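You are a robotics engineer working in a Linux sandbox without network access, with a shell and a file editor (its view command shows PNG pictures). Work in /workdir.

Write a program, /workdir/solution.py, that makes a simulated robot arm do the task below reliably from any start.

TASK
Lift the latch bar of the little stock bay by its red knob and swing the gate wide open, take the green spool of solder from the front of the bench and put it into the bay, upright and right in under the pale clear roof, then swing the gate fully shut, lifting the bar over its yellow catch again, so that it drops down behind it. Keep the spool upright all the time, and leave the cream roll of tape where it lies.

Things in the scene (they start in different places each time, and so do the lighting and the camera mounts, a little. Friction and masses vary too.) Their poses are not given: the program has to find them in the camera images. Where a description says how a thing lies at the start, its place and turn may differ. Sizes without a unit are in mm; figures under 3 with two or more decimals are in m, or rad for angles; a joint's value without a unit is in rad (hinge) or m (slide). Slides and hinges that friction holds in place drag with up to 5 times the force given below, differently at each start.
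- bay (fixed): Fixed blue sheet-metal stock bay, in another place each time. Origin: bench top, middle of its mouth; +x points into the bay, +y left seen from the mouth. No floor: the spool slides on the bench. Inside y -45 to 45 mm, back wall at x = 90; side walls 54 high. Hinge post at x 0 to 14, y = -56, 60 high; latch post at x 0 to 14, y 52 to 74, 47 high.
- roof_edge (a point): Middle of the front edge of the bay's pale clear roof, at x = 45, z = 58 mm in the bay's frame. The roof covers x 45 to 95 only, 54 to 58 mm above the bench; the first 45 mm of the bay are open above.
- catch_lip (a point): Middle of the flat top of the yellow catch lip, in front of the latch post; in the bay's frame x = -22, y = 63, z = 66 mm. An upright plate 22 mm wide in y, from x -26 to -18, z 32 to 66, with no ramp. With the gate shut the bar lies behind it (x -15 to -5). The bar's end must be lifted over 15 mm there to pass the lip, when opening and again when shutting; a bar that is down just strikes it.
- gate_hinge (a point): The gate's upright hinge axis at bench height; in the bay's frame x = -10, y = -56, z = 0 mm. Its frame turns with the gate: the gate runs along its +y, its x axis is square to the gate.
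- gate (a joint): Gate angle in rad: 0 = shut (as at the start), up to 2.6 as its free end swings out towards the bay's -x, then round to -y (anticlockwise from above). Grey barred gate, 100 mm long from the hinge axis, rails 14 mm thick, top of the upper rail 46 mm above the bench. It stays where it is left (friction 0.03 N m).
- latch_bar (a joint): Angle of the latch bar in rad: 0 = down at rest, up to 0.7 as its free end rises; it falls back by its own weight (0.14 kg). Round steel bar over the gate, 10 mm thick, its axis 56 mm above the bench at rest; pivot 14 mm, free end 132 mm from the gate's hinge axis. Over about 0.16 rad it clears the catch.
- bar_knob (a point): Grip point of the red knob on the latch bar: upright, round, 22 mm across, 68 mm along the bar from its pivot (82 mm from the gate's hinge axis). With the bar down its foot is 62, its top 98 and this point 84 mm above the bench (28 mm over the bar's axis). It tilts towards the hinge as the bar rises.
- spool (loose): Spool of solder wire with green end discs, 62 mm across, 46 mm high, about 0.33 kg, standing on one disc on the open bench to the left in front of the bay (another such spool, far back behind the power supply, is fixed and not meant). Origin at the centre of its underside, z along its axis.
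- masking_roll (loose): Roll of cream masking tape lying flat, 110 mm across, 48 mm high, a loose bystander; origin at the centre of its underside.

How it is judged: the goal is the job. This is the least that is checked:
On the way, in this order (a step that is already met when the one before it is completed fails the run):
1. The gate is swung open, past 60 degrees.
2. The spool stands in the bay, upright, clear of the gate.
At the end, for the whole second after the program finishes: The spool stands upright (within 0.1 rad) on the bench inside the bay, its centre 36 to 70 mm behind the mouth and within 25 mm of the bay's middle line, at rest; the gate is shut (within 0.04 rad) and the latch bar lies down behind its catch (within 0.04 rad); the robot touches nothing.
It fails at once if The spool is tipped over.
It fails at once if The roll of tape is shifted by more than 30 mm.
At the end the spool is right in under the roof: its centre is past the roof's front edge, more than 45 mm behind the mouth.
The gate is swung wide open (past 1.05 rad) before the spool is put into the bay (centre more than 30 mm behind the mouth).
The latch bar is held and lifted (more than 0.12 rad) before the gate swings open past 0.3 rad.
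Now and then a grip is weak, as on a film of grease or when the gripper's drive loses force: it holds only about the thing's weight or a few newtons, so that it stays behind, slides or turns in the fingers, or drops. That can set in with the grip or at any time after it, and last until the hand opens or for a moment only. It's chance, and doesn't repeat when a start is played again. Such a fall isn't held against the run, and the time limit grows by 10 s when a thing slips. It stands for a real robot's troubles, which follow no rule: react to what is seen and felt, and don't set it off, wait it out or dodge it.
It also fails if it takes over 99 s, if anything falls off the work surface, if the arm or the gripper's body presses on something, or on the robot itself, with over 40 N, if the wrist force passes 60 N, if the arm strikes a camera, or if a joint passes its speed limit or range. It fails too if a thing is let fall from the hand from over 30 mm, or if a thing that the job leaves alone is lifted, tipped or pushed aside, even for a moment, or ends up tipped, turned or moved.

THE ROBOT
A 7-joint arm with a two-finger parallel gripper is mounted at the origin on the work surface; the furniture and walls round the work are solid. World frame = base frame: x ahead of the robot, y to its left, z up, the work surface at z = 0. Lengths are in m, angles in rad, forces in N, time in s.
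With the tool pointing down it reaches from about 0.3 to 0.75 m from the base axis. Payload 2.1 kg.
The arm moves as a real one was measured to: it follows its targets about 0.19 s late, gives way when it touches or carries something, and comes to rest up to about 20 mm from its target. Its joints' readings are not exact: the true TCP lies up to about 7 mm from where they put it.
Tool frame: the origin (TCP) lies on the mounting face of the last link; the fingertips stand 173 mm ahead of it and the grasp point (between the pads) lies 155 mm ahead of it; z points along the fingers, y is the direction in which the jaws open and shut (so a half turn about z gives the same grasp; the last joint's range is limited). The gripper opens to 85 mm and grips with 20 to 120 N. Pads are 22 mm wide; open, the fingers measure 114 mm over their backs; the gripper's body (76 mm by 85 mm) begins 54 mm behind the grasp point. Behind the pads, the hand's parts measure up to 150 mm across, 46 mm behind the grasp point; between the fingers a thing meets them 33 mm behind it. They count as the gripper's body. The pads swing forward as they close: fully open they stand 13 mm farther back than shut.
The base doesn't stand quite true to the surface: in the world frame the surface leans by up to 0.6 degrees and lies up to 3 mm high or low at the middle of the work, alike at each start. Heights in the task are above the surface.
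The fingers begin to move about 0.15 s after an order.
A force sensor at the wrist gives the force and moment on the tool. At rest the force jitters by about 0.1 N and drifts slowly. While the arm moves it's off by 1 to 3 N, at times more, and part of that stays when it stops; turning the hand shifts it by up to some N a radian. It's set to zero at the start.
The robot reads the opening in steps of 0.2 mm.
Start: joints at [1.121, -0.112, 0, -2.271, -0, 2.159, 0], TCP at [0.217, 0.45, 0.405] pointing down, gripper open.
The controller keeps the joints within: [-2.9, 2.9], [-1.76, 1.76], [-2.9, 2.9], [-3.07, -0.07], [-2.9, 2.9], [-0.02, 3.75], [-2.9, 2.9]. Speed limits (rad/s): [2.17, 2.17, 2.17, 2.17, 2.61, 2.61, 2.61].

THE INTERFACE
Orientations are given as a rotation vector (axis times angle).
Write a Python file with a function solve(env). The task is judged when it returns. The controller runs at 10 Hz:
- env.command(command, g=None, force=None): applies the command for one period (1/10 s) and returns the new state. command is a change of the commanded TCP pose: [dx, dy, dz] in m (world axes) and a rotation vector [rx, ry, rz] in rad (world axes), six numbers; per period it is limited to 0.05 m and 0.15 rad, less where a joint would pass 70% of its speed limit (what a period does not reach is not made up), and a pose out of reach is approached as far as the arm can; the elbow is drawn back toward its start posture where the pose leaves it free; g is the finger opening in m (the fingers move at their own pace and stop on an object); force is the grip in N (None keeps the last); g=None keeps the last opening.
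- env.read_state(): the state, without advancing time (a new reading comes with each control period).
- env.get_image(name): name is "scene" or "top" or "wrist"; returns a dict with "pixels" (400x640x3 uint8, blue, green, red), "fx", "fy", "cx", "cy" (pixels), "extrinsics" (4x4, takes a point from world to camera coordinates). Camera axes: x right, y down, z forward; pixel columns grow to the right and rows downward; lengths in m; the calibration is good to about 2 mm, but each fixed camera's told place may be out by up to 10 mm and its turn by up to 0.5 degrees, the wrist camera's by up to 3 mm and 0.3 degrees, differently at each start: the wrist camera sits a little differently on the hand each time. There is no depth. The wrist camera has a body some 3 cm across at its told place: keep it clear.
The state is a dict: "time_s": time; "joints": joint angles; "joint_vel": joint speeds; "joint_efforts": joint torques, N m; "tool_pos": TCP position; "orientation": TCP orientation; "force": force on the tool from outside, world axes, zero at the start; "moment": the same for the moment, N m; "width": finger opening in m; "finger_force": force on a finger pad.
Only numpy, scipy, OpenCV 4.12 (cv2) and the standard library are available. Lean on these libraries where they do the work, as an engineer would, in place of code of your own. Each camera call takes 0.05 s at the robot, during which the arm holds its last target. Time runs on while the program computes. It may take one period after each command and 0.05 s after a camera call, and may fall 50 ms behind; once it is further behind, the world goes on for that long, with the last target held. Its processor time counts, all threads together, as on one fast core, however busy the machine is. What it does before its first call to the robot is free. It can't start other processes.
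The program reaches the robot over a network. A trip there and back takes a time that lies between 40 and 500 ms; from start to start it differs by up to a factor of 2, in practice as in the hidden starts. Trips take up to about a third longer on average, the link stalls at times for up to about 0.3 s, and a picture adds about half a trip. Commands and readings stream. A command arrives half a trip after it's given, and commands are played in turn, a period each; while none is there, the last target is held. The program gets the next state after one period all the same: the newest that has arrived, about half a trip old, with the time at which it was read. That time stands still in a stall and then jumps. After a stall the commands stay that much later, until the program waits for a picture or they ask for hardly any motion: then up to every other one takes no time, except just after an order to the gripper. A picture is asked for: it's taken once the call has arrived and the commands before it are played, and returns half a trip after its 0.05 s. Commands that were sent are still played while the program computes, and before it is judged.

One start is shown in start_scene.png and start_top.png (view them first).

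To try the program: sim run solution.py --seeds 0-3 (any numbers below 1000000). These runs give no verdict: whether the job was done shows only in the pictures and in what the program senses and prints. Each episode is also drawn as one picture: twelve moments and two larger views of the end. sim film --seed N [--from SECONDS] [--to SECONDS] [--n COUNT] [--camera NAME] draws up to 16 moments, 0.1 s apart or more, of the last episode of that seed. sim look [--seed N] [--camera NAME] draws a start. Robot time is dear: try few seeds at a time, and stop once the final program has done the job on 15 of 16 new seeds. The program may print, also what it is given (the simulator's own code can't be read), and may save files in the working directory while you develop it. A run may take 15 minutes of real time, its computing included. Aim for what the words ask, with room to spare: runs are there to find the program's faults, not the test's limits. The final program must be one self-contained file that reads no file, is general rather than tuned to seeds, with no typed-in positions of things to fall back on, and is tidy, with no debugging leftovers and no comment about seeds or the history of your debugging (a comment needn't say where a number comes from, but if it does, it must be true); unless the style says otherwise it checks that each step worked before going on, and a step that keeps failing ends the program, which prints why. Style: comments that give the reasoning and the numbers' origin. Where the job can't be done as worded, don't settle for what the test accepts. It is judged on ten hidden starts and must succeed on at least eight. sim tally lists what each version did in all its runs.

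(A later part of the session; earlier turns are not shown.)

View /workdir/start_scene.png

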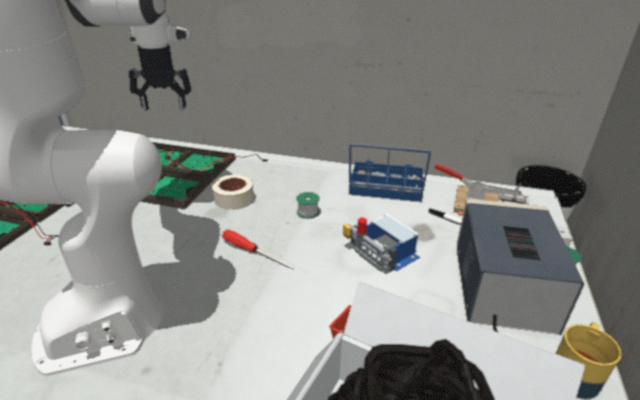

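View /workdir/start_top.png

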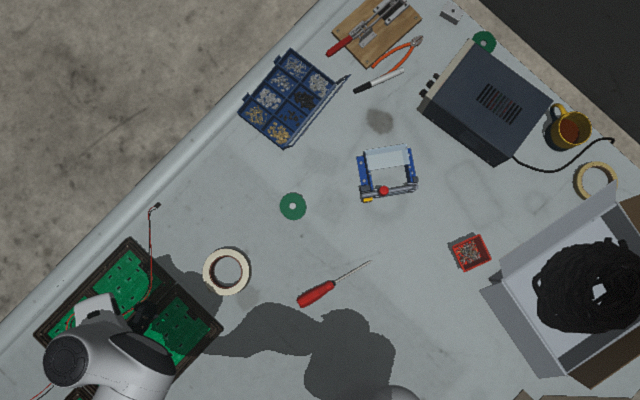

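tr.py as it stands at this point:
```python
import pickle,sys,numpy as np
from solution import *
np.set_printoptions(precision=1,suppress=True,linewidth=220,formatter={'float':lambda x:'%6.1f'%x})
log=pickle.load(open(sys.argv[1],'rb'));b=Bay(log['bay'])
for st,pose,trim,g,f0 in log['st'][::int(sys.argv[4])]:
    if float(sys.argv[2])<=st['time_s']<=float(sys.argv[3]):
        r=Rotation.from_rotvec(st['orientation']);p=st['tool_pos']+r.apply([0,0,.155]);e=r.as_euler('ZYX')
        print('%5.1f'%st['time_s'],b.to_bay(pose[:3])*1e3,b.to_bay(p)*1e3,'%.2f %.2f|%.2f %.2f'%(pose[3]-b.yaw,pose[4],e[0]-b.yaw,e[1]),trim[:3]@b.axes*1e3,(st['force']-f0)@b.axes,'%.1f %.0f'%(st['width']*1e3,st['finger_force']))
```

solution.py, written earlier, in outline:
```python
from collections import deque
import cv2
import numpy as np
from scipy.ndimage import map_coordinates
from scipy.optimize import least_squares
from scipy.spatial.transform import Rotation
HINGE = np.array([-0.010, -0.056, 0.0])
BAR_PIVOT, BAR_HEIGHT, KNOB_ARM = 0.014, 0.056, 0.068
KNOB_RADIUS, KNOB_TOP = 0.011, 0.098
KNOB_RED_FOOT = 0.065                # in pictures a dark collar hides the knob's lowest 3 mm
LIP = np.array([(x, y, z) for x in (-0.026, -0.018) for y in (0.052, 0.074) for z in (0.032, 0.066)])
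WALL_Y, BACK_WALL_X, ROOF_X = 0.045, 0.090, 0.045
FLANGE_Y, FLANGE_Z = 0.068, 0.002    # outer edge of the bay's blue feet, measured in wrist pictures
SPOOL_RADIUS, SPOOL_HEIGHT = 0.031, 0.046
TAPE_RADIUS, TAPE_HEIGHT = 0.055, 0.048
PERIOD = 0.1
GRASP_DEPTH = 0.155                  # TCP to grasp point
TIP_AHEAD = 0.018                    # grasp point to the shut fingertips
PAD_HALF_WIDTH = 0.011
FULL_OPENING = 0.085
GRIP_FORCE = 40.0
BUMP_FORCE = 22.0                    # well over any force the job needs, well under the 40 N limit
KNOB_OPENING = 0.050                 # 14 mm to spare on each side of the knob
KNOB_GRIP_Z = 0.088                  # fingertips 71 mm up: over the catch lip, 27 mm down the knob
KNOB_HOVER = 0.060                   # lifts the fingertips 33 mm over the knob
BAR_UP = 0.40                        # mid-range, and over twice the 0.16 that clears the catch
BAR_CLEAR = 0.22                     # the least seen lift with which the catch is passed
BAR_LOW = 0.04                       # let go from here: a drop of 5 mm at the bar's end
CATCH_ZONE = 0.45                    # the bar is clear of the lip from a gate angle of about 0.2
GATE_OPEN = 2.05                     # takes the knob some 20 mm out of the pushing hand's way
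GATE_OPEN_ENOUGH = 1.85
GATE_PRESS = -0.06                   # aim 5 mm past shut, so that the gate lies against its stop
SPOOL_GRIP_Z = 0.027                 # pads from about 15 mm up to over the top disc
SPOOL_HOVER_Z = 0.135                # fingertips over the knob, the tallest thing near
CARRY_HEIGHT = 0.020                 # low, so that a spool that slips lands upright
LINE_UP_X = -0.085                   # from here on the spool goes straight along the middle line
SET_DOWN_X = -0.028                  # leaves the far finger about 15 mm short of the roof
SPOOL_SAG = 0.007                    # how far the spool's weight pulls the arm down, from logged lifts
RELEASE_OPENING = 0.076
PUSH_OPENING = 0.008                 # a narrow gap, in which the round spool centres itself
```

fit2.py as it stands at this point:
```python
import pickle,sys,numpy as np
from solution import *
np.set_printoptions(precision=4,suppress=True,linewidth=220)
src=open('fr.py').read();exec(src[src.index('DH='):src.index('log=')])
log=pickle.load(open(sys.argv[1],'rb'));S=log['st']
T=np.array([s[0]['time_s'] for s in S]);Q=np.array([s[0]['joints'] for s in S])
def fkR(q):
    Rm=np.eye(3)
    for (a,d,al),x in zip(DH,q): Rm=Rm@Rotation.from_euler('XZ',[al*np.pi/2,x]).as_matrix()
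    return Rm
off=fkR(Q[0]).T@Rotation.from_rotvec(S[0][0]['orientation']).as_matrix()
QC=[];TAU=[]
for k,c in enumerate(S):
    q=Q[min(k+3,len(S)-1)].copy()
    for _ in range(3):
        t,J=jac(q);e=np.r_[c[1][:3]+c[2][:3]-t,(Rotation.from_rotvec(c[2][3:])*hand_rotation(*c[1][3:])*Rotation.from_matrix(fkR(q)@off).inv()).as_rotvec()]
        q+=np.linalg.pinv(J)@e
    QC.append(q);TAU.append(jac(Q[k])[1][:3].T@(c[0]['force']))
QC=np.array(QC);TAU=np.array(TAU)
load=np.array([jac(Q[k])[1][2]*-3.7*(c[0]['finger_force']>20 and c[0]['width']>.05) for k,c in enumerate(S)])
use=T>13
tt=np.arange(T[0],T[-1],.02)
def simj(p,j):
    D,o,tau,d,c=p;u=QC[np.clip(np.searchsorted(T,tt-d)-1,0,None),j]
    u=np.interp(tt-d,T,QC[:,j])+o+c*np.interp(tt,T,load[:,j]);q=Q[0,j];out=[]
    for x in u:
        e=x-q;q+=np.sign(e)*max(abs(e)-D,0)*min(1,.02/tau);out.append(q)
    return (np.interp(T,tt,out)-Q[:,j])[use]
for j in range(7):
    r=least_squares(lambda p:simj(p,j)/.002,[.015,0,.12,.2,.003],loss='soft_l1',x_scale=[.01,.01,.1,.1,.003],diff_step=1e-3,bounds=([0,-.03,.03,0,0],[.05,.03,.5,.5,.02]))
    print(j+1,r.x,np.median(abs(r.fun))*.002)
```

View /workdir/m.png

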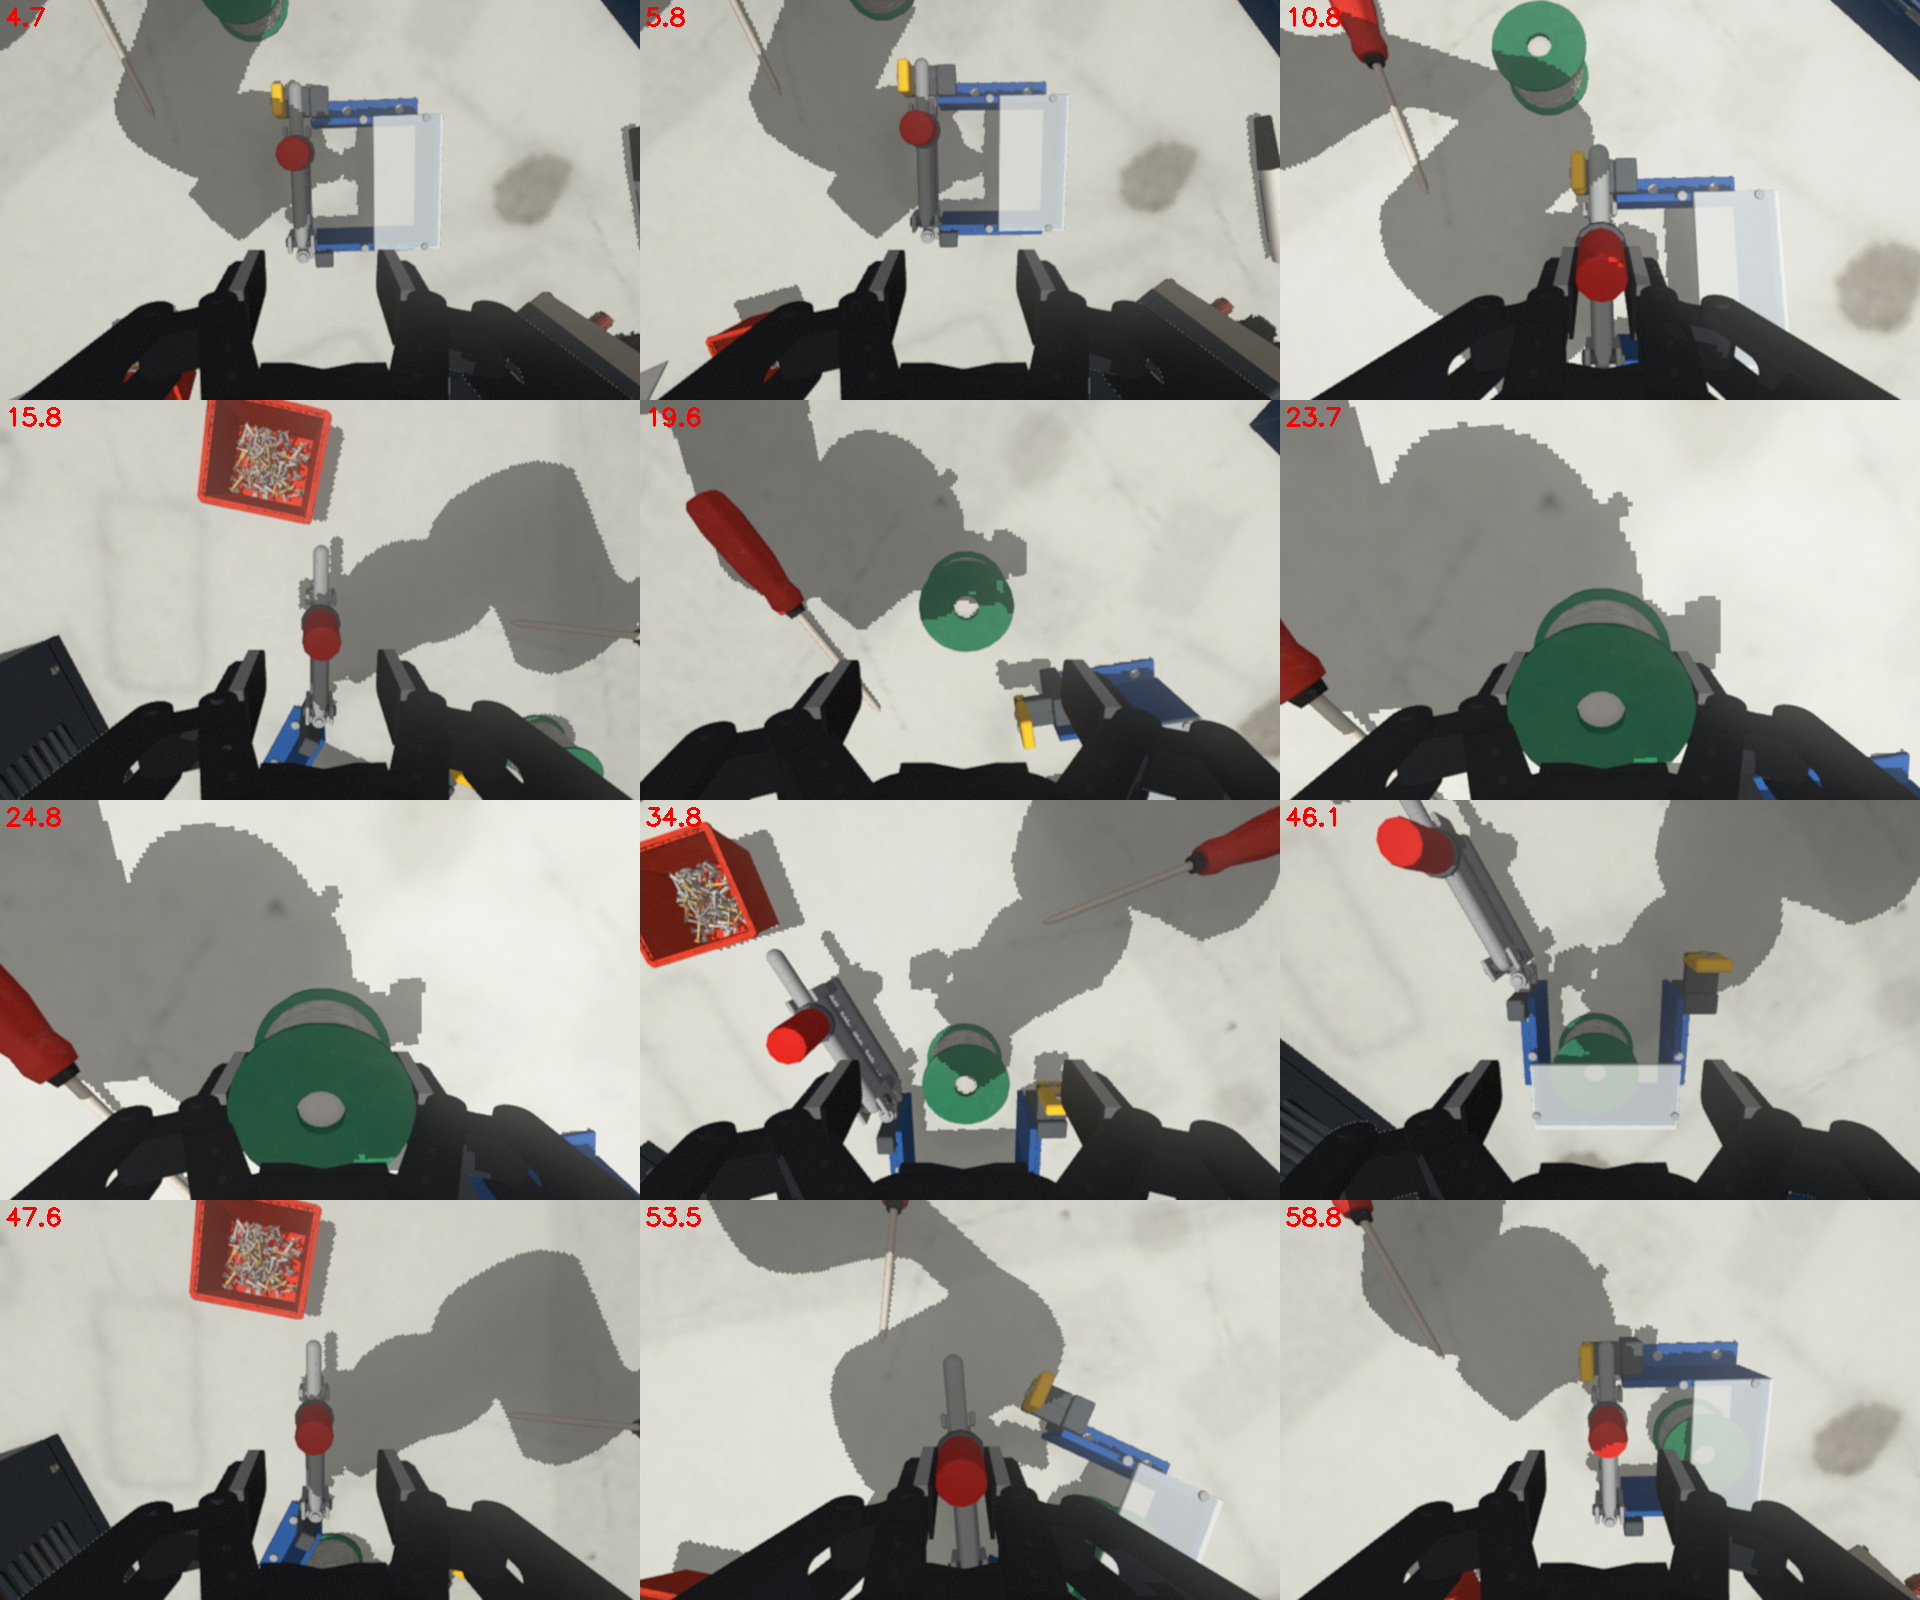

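```bash
cd /workdir; python3 tr.py d/run_48029.pkl 5 9 3; python3 tr.py d/run_48029.pkl 21 32 3 | awk 'NR<9 || NR>20'
python3 - <<'E'
s=open('fit2.py').read()
s=s.replace("QC=[];TAU=[]","""QC=[];TAU=[];lead=np.zeros(7);S2=[]
for k,c in enumerate(S):
    p=S[max(k-1,0)];J=jacobian(p[0]['joints']);ch=c[2]-p[2];dp=pose_change(p[1],c[1])
    if abs(ch[2])>.005: ch[2]=0;dp[2]=0
    lead=np.clip(lead+np.linalg.pinv(J)@(10*dp+3*ch),-Arm.STICTION,Arm.STICTION);S2.append((c[0],c[1],c[2]+J@lead))
S=S2""").replace("use=T>13","use=(T>4)&np.array([not(c[0]['finger_force']>5 and c[0]['width']<.03) for c in S])")
open('fit3.py','w').write(s)
E
for f in d/run_*.pkl; do python3 fit3.py $f; done
cat > ed.py <<'E'
import pickle,sys,numpy as np
from solution import *
np.set_printoptions(precision=2,suppress=True,linewidth=200)
for f in sys.argv[1:]:
    log=pickle.load(open(f,'rb'));b=Bay(log['bay']);I=log['img'][1:]
    for n,im,st in I[:2]:
        if st['finger_force']>5: continue
        v=View(im,camera_shift(View(im),st));B,err=measure_bay(v,b);e=blue_edges(v,B,True)
        P=B.to_bay(v.on_plane(e[:,:2],B.pose[2]+e[:,3:]))
        print(f,B.pose*1e3,'eye',B.to_bay(v.eye)*1e3,[(y*1e3,round(np.median(P[e[:,2]==y,1])*1e3,2),round(P[e[:,2]==y,1].std()*1e3,2)) for y in np.unique(e[:,2])])
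        k=nearest_blob(v,'red',B.on_knob([0,0,.085],0,0),.04);l=nearest_blob(v,'yellow',B.to_world(LIP.mean(0)),.04)
        print(v.mismatch(B.on_knob(KNOB,0,0),k)[::3]);print(v.mismatch(B.to_world(LIP),l)[::3])
E
python3 ed.py d/run_*.pkl
```

```text
  5.2 [   6.7  -21.5  168.2] [  13.0  -36.6  175.8] -1.60 0.07|-1.59 0.10 [  -5.4    2.4    1.7] [   0.1   -1.8    0.0] 50.1 0
  5.5 [  -4.2    9.4  154.4] [   4.5  -12.9  166.4] -1.58 0.02|-1.58 0.06 [  -5.9    1.4    0.6] [  -0.2   -1.2    0.7] 50.1 0
  5.8 [  -9.8   25.4  129.8] [ -12.1   14.4  147.5] -1.57 0.00|-1.57 0.02 [  -5.3    2.4    0.8] [  -0.0   -0.7    1.2] 50.1 0
  6.1 [ -10.0   26.0   97.5] [ -21.9   26.3  114.0] -1.57 0.00|-1.57 0.00 [  -0.0    3.4    0.6] [   0.7    0.4    1.4] 50.1 0
  6.4 [ -10.0   26.0   88.0] [ -18.5   27.5   84.1] -1.57 0.00|-1.56 -0.00 [   3.0    1.8    0.9] [  -0.0   -0.5    0.0] 50.1 0
  6.7 [ -10.0   26.0   88.0] [ -14.6   26.4   78.3] -1.57 0.00|-1.57 -0.00 [   6.8    1.9    6.4] [   0.2   -0.4   -0.0] 50.1 0
  7.0 [ -10.0   26.0   88.0] [  -0.3   27.4   88.4] -1.57 0.00|-1.57 0.00 [   2.6    1.3    6.7] [   0.2   -0.2    0.7] 50.1 0
  7.3 [ -10.0   26.0   88.0] [  -1.8   26.2   94.1] -1.57 0.00|-1.57 0.00 [  -0.6    1.3    3.7] [   0.2   -0.2    0.6] 50.1 0
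  7.6 [ -10.0   26.0   88.0] [  -9.8   25.5   90.0] -1.57 0.00|-1.57 0.00 [  -2.4    1.4    2.1] [   0.8   -0.1    0.4] 50.1 0
  7.9 [ -10.0   26.0   88.0] [ -15.7   26.4   86.1] -1.57 0.00|-1.57 -0.00 [   1.9    1.5    3.7] [  -0.0    0.1    0.3] 50.1 0
  8.2 [ -10.0   26.0   88.0] [  -9.3   27.0   88.8] -1.57 0.00|-1.57 0.00 [   1.1    0.7    3.1] [  -2.6   -1.0   -2.7] 20.9 45
  8.5 [ -10.0   25.1   89.8] [  -9.3   27.0   88.7] -1.57 0.03|-1.58 0.00 [   1.2    0.5    2.9] [  -2.1    0.1   -1.2] 20.9 45
  8.8 [ -10.0   19.0   99.5] [  -8.1   25.7   90.7] -1.57 0.18|-1.59 0.05 [   0.6   -0.2    2.8] [  -2.9   -0.8    2.8] 20.9 45
 21.3 [ -92.0  312.0   28.4] [ -93.7  310.3   29.5] -1.92 0.00|-1.92 0.00 [   6.2    8.6    5.4] [   0.4    0.2   -0.4] 85.0 0
 21.6 [ -92.0  312.0   28.4] [ -86.4  316.1   30.2] -1.92 0.00|-1.92 0.02 [   3.6    6.7    5.7] [   0.7    0.5   -0.1] 85.0 0
 21.9 [ -92.0  312.0   28.4] [ -90.7  313.8   27.8] -1.92 0.00|-1.92 0.00 [   1.7    5.0    5.6] [   0.5   -0.3   -0.0] 85.0 0
 22.1 [ -92.0  312.0   28.4] [ -93.4  311.2   26.2] -1.92 0.00|-1.93 -0.01 [   3.2    5.6    6.8] [   0.3    0.2   -0.3] 85.0 0
 22.5 [ -92.0  312.0   28.4] [ -92.1  311.4   27.8] -1.92 0.00|-1.93 -0.01 [   3.1    6.2    7.6] [   0.9    0.8   -3.0] 60.4 46
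 23.1 [ -92.0  312.0   31.0] [ -90.6  315.8   29.7] -1.92 0.00|-1.92 0.01 [   2.6    4.5   13.5] [   0.5   -0.1   -3.9] 60.4 46
 23.4 [ -92.0  312.0   44.4] [ -92.2  314.2   32.8] -1.92 0.00|-1.92 -0.00 [   2.4    3.3   13.8] [   0.5    0.0   -4.5] 60.4 46
 23.7 [ -92.0  312.0   48.4] [ -92.2  313.7   46.5] -1.92 0.00|-1.93 0.00 [   2.8    2.6   13.3] [  -0.1   -0.2   -3.7] 60.4 46
 28.0 [ -32.2    0.0   47.0] [ -66.2    4.5   46.1] -1.57 0.00|-1.58 -0.00 [   6.7    6.3   10.7] [  -0.0   -0.5   -0.7] 60.4 46
 28.3 [ -28.0   -0.0   47.0] [ -43.1    5.2   47.2] -1.57 0.00|-1.58 -0.00 [   7.4    3.8   10.1] [  -0.6   -0.2   -0.8] 60.4 46
 28.4 [ -28.0   -0.0   47.0] [ -35.1    3.8   46.7] -1.57 0.00|-1.58 -0.00 [   6.7    2.2   10.6] [  -0.4   -0.4    0.3] 60.4 46
 28.9 [ -28.0    0.0   45.2] [ -30.1   -1.2   44.2] -1.57 0.00|-1.59 -0.00 [   8.5    2.5   11.9] [  -0.8    0.1    0.0] 60.4 46
 29.2 [ -28.0    0.0   35.0] [ -29.8   -1.9   44.3] -1.57 0.00|-1.59 0.00 [   9.3    3.4   11.0] [  -0.6   -0.5   -0.3] 60.4 46
 29.4 [ -28.0    0.0   27.4] [ -23.3    1.1   46.7] -1.57 0.00|-1.58 0.01 [   7.3    3.3   11.6] [  -0.3   -0.1    0.9] 60.4 46
 29.8 [ -28.0   -0.0   27.0] [ -23.2    1.9   34.4] -1.57 0.00|-1.58 0.00 [   4.9    2.1   10.7] [  -0.6    0.5    0.1] 60.4 46
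 30.1 [ -28.0   -0.0   27.0] [ -28.7    1.0   24.9] -1.57 0.00|-1.58 0.00 [   4.3    1.6   11.0] [  -1.5   -0.4    7.7] 60.4 47
 30.4 [ -28.0   -0.0   24.9] [ -28.1    0.4   25.2] -1.57 0.00|-1.58 0.01 [   5.0    1.2   12.7] [  -0.4    0.4    1.9] 60.4 46
 30.7 [ -28.0   -0.0   24.9] [ -28.4    0.1   24.8] -1.57 0.00|-1.58 0.01 [   4.6    1.4   12.9] [  -0.5   -0.2    4.1] 69.8 0
 31.0 [ -28.0    0.0   30.3] [ -26.8    0.3   25.1] -1.57 0.00|-1.56 0.00 [   4.7    1.1   13.1] [  -0.0   -0.5    0.2] 76.0 0
 31.3 [ -28.0    0.0   60.9] [ -25.2    0.4   26.3] -1.57 0.00|-1.55 -0.00 [   3.2    1.1   13.0] [   0.2    0.1   -0.8] 76.0 0
 31.6 [ -28.0    0.0   92.6] [ -23.0    2.0   46.4] -1.57 0.00|-1.55 0.00 [   1.0    0.4   13.3] [   0.3   -0.5   -0.1] 76.0 0
 31.8 [ -29.7    0.0  101.1] [ -22.8    3.3   77.3] -1.52 0.00|-1.56 0.01 [  -1.5   -1.3   13.3] [   1.3    0.2    0.2] 76.0 0
1 [0.0053 0.0017 0.1721 0.1266 0.003 ] 0.00415416551116192
2 [0.0207 0.0085 0.0948 0.2017 0.006 ] 0.0033118354832850365
3 [ 0.0061 -0.0016  0.1264  0.11    0.    ] 0.004651586360570538
4 [ 0.017  -0.0025  0.1036  0.2107  0.    ] 0.0046961734093620144
5 [ 0.0191 -0.0049  0.116   0.1243  0.    ] 0.00846801472063975
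6 [0.0226 0.0086 0.0781 0.183  0.    ] 0.0038039617821035154
7 [0.0279 0.0044 0.1015 0.1266 0.003 ] 0.010534948164900415
1 [0.0051 0.0044 0.112  0.2433 0.003 ] 0.005776707227098693
2 [0.021  0.0095 0.0782 0.3053 0.0066] 0.0052689659678066825
3 [ 0.0039 -0.0022  0.0704  0.2699  0.    ] 0.005707804793087203
4 [ 0.0202 -0.0017  0.0733  0.3     0.    ] 0.006136367533017051
5 [ 0.0168 -0.0025  0.069   0.2604  0.02  ] 0.008993548484218433
6 [0.0193 0.0086 0.0928 0.2728 0.02  ] 0.004797936486743204
7 [0.0296 0.0041 0.0897 0.1782 0.003 ] 0.00885158225895534
d/run_26825.pkl [495.86 -78.67  -1.24 137.98] eye [  7.13  34.11 306.57] [(np.float64(-68.0), np.float64(-68.0), np.float64(0.26)), (np.float64(-45.0), np.float64(-45.75), np.float64(0.19)), (np.float64(45.0), np.float64(45.25), np.float64(0.22)), (np.float64(68.0), np.float64(67.87), np.float64(0.28))]
[ 1.26  1.08  1.74  2.37  2.12  2.    1.6   0.65  0.2  -0.01  0.42  0.71]
[3.35 4.71 3.81 1.63 1.4  1.92 0.87 2.64 2.83 1.68 2.84 2.85]
d/run_26825.pkl [496.31 -75.93  -2.87 139.87] eye [ 14.48  19.72 308.87] [(np.float64(-68.0), np.float64(-67.88), np.float64(0.23)), (np.float64(-45.0), np.float64(-45.75), np.float64(0.05)), (np.float64(45.0), np.float64(45.25), np.float64(0.07)), (np.float64(68.0), np.float64(67.88), np.float64(0.24))]
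[ 2.65  2.21  1.35  1.63  1.96  1.71  1.59  0.81  0.29 -0.13 -0.05  0.83]
[2.88 5.26 5.67 3.02 2.46 2.01 1.32 2.61 2.84 1.44 2.52 2.21]
d/run_48029.pkl [ 499.42  -26.76   -2.15 -132.99] eye [ 13.01  19.04 306.59] [(np.float64(-68.0), np.float64(-67.88), np.float64(0.15)), (np.float64(-45.0), np.float64(-46.0), np.float64(0.05)), (np.float64(45.0), np.float64(45.63), np.float64(0.11)), (np.float64(68.0), np.float64(67.88), np.float64(0.13))]
[1.06 0.8  1.68 1.76 1.93 1.44 1.26 0.56 0.49 0.6  0.56 1.76]
[2.8  4.16 3.54 2.   2.39 2.07 1.19 2.37 2.37 1.15 2.56 2.08]
```

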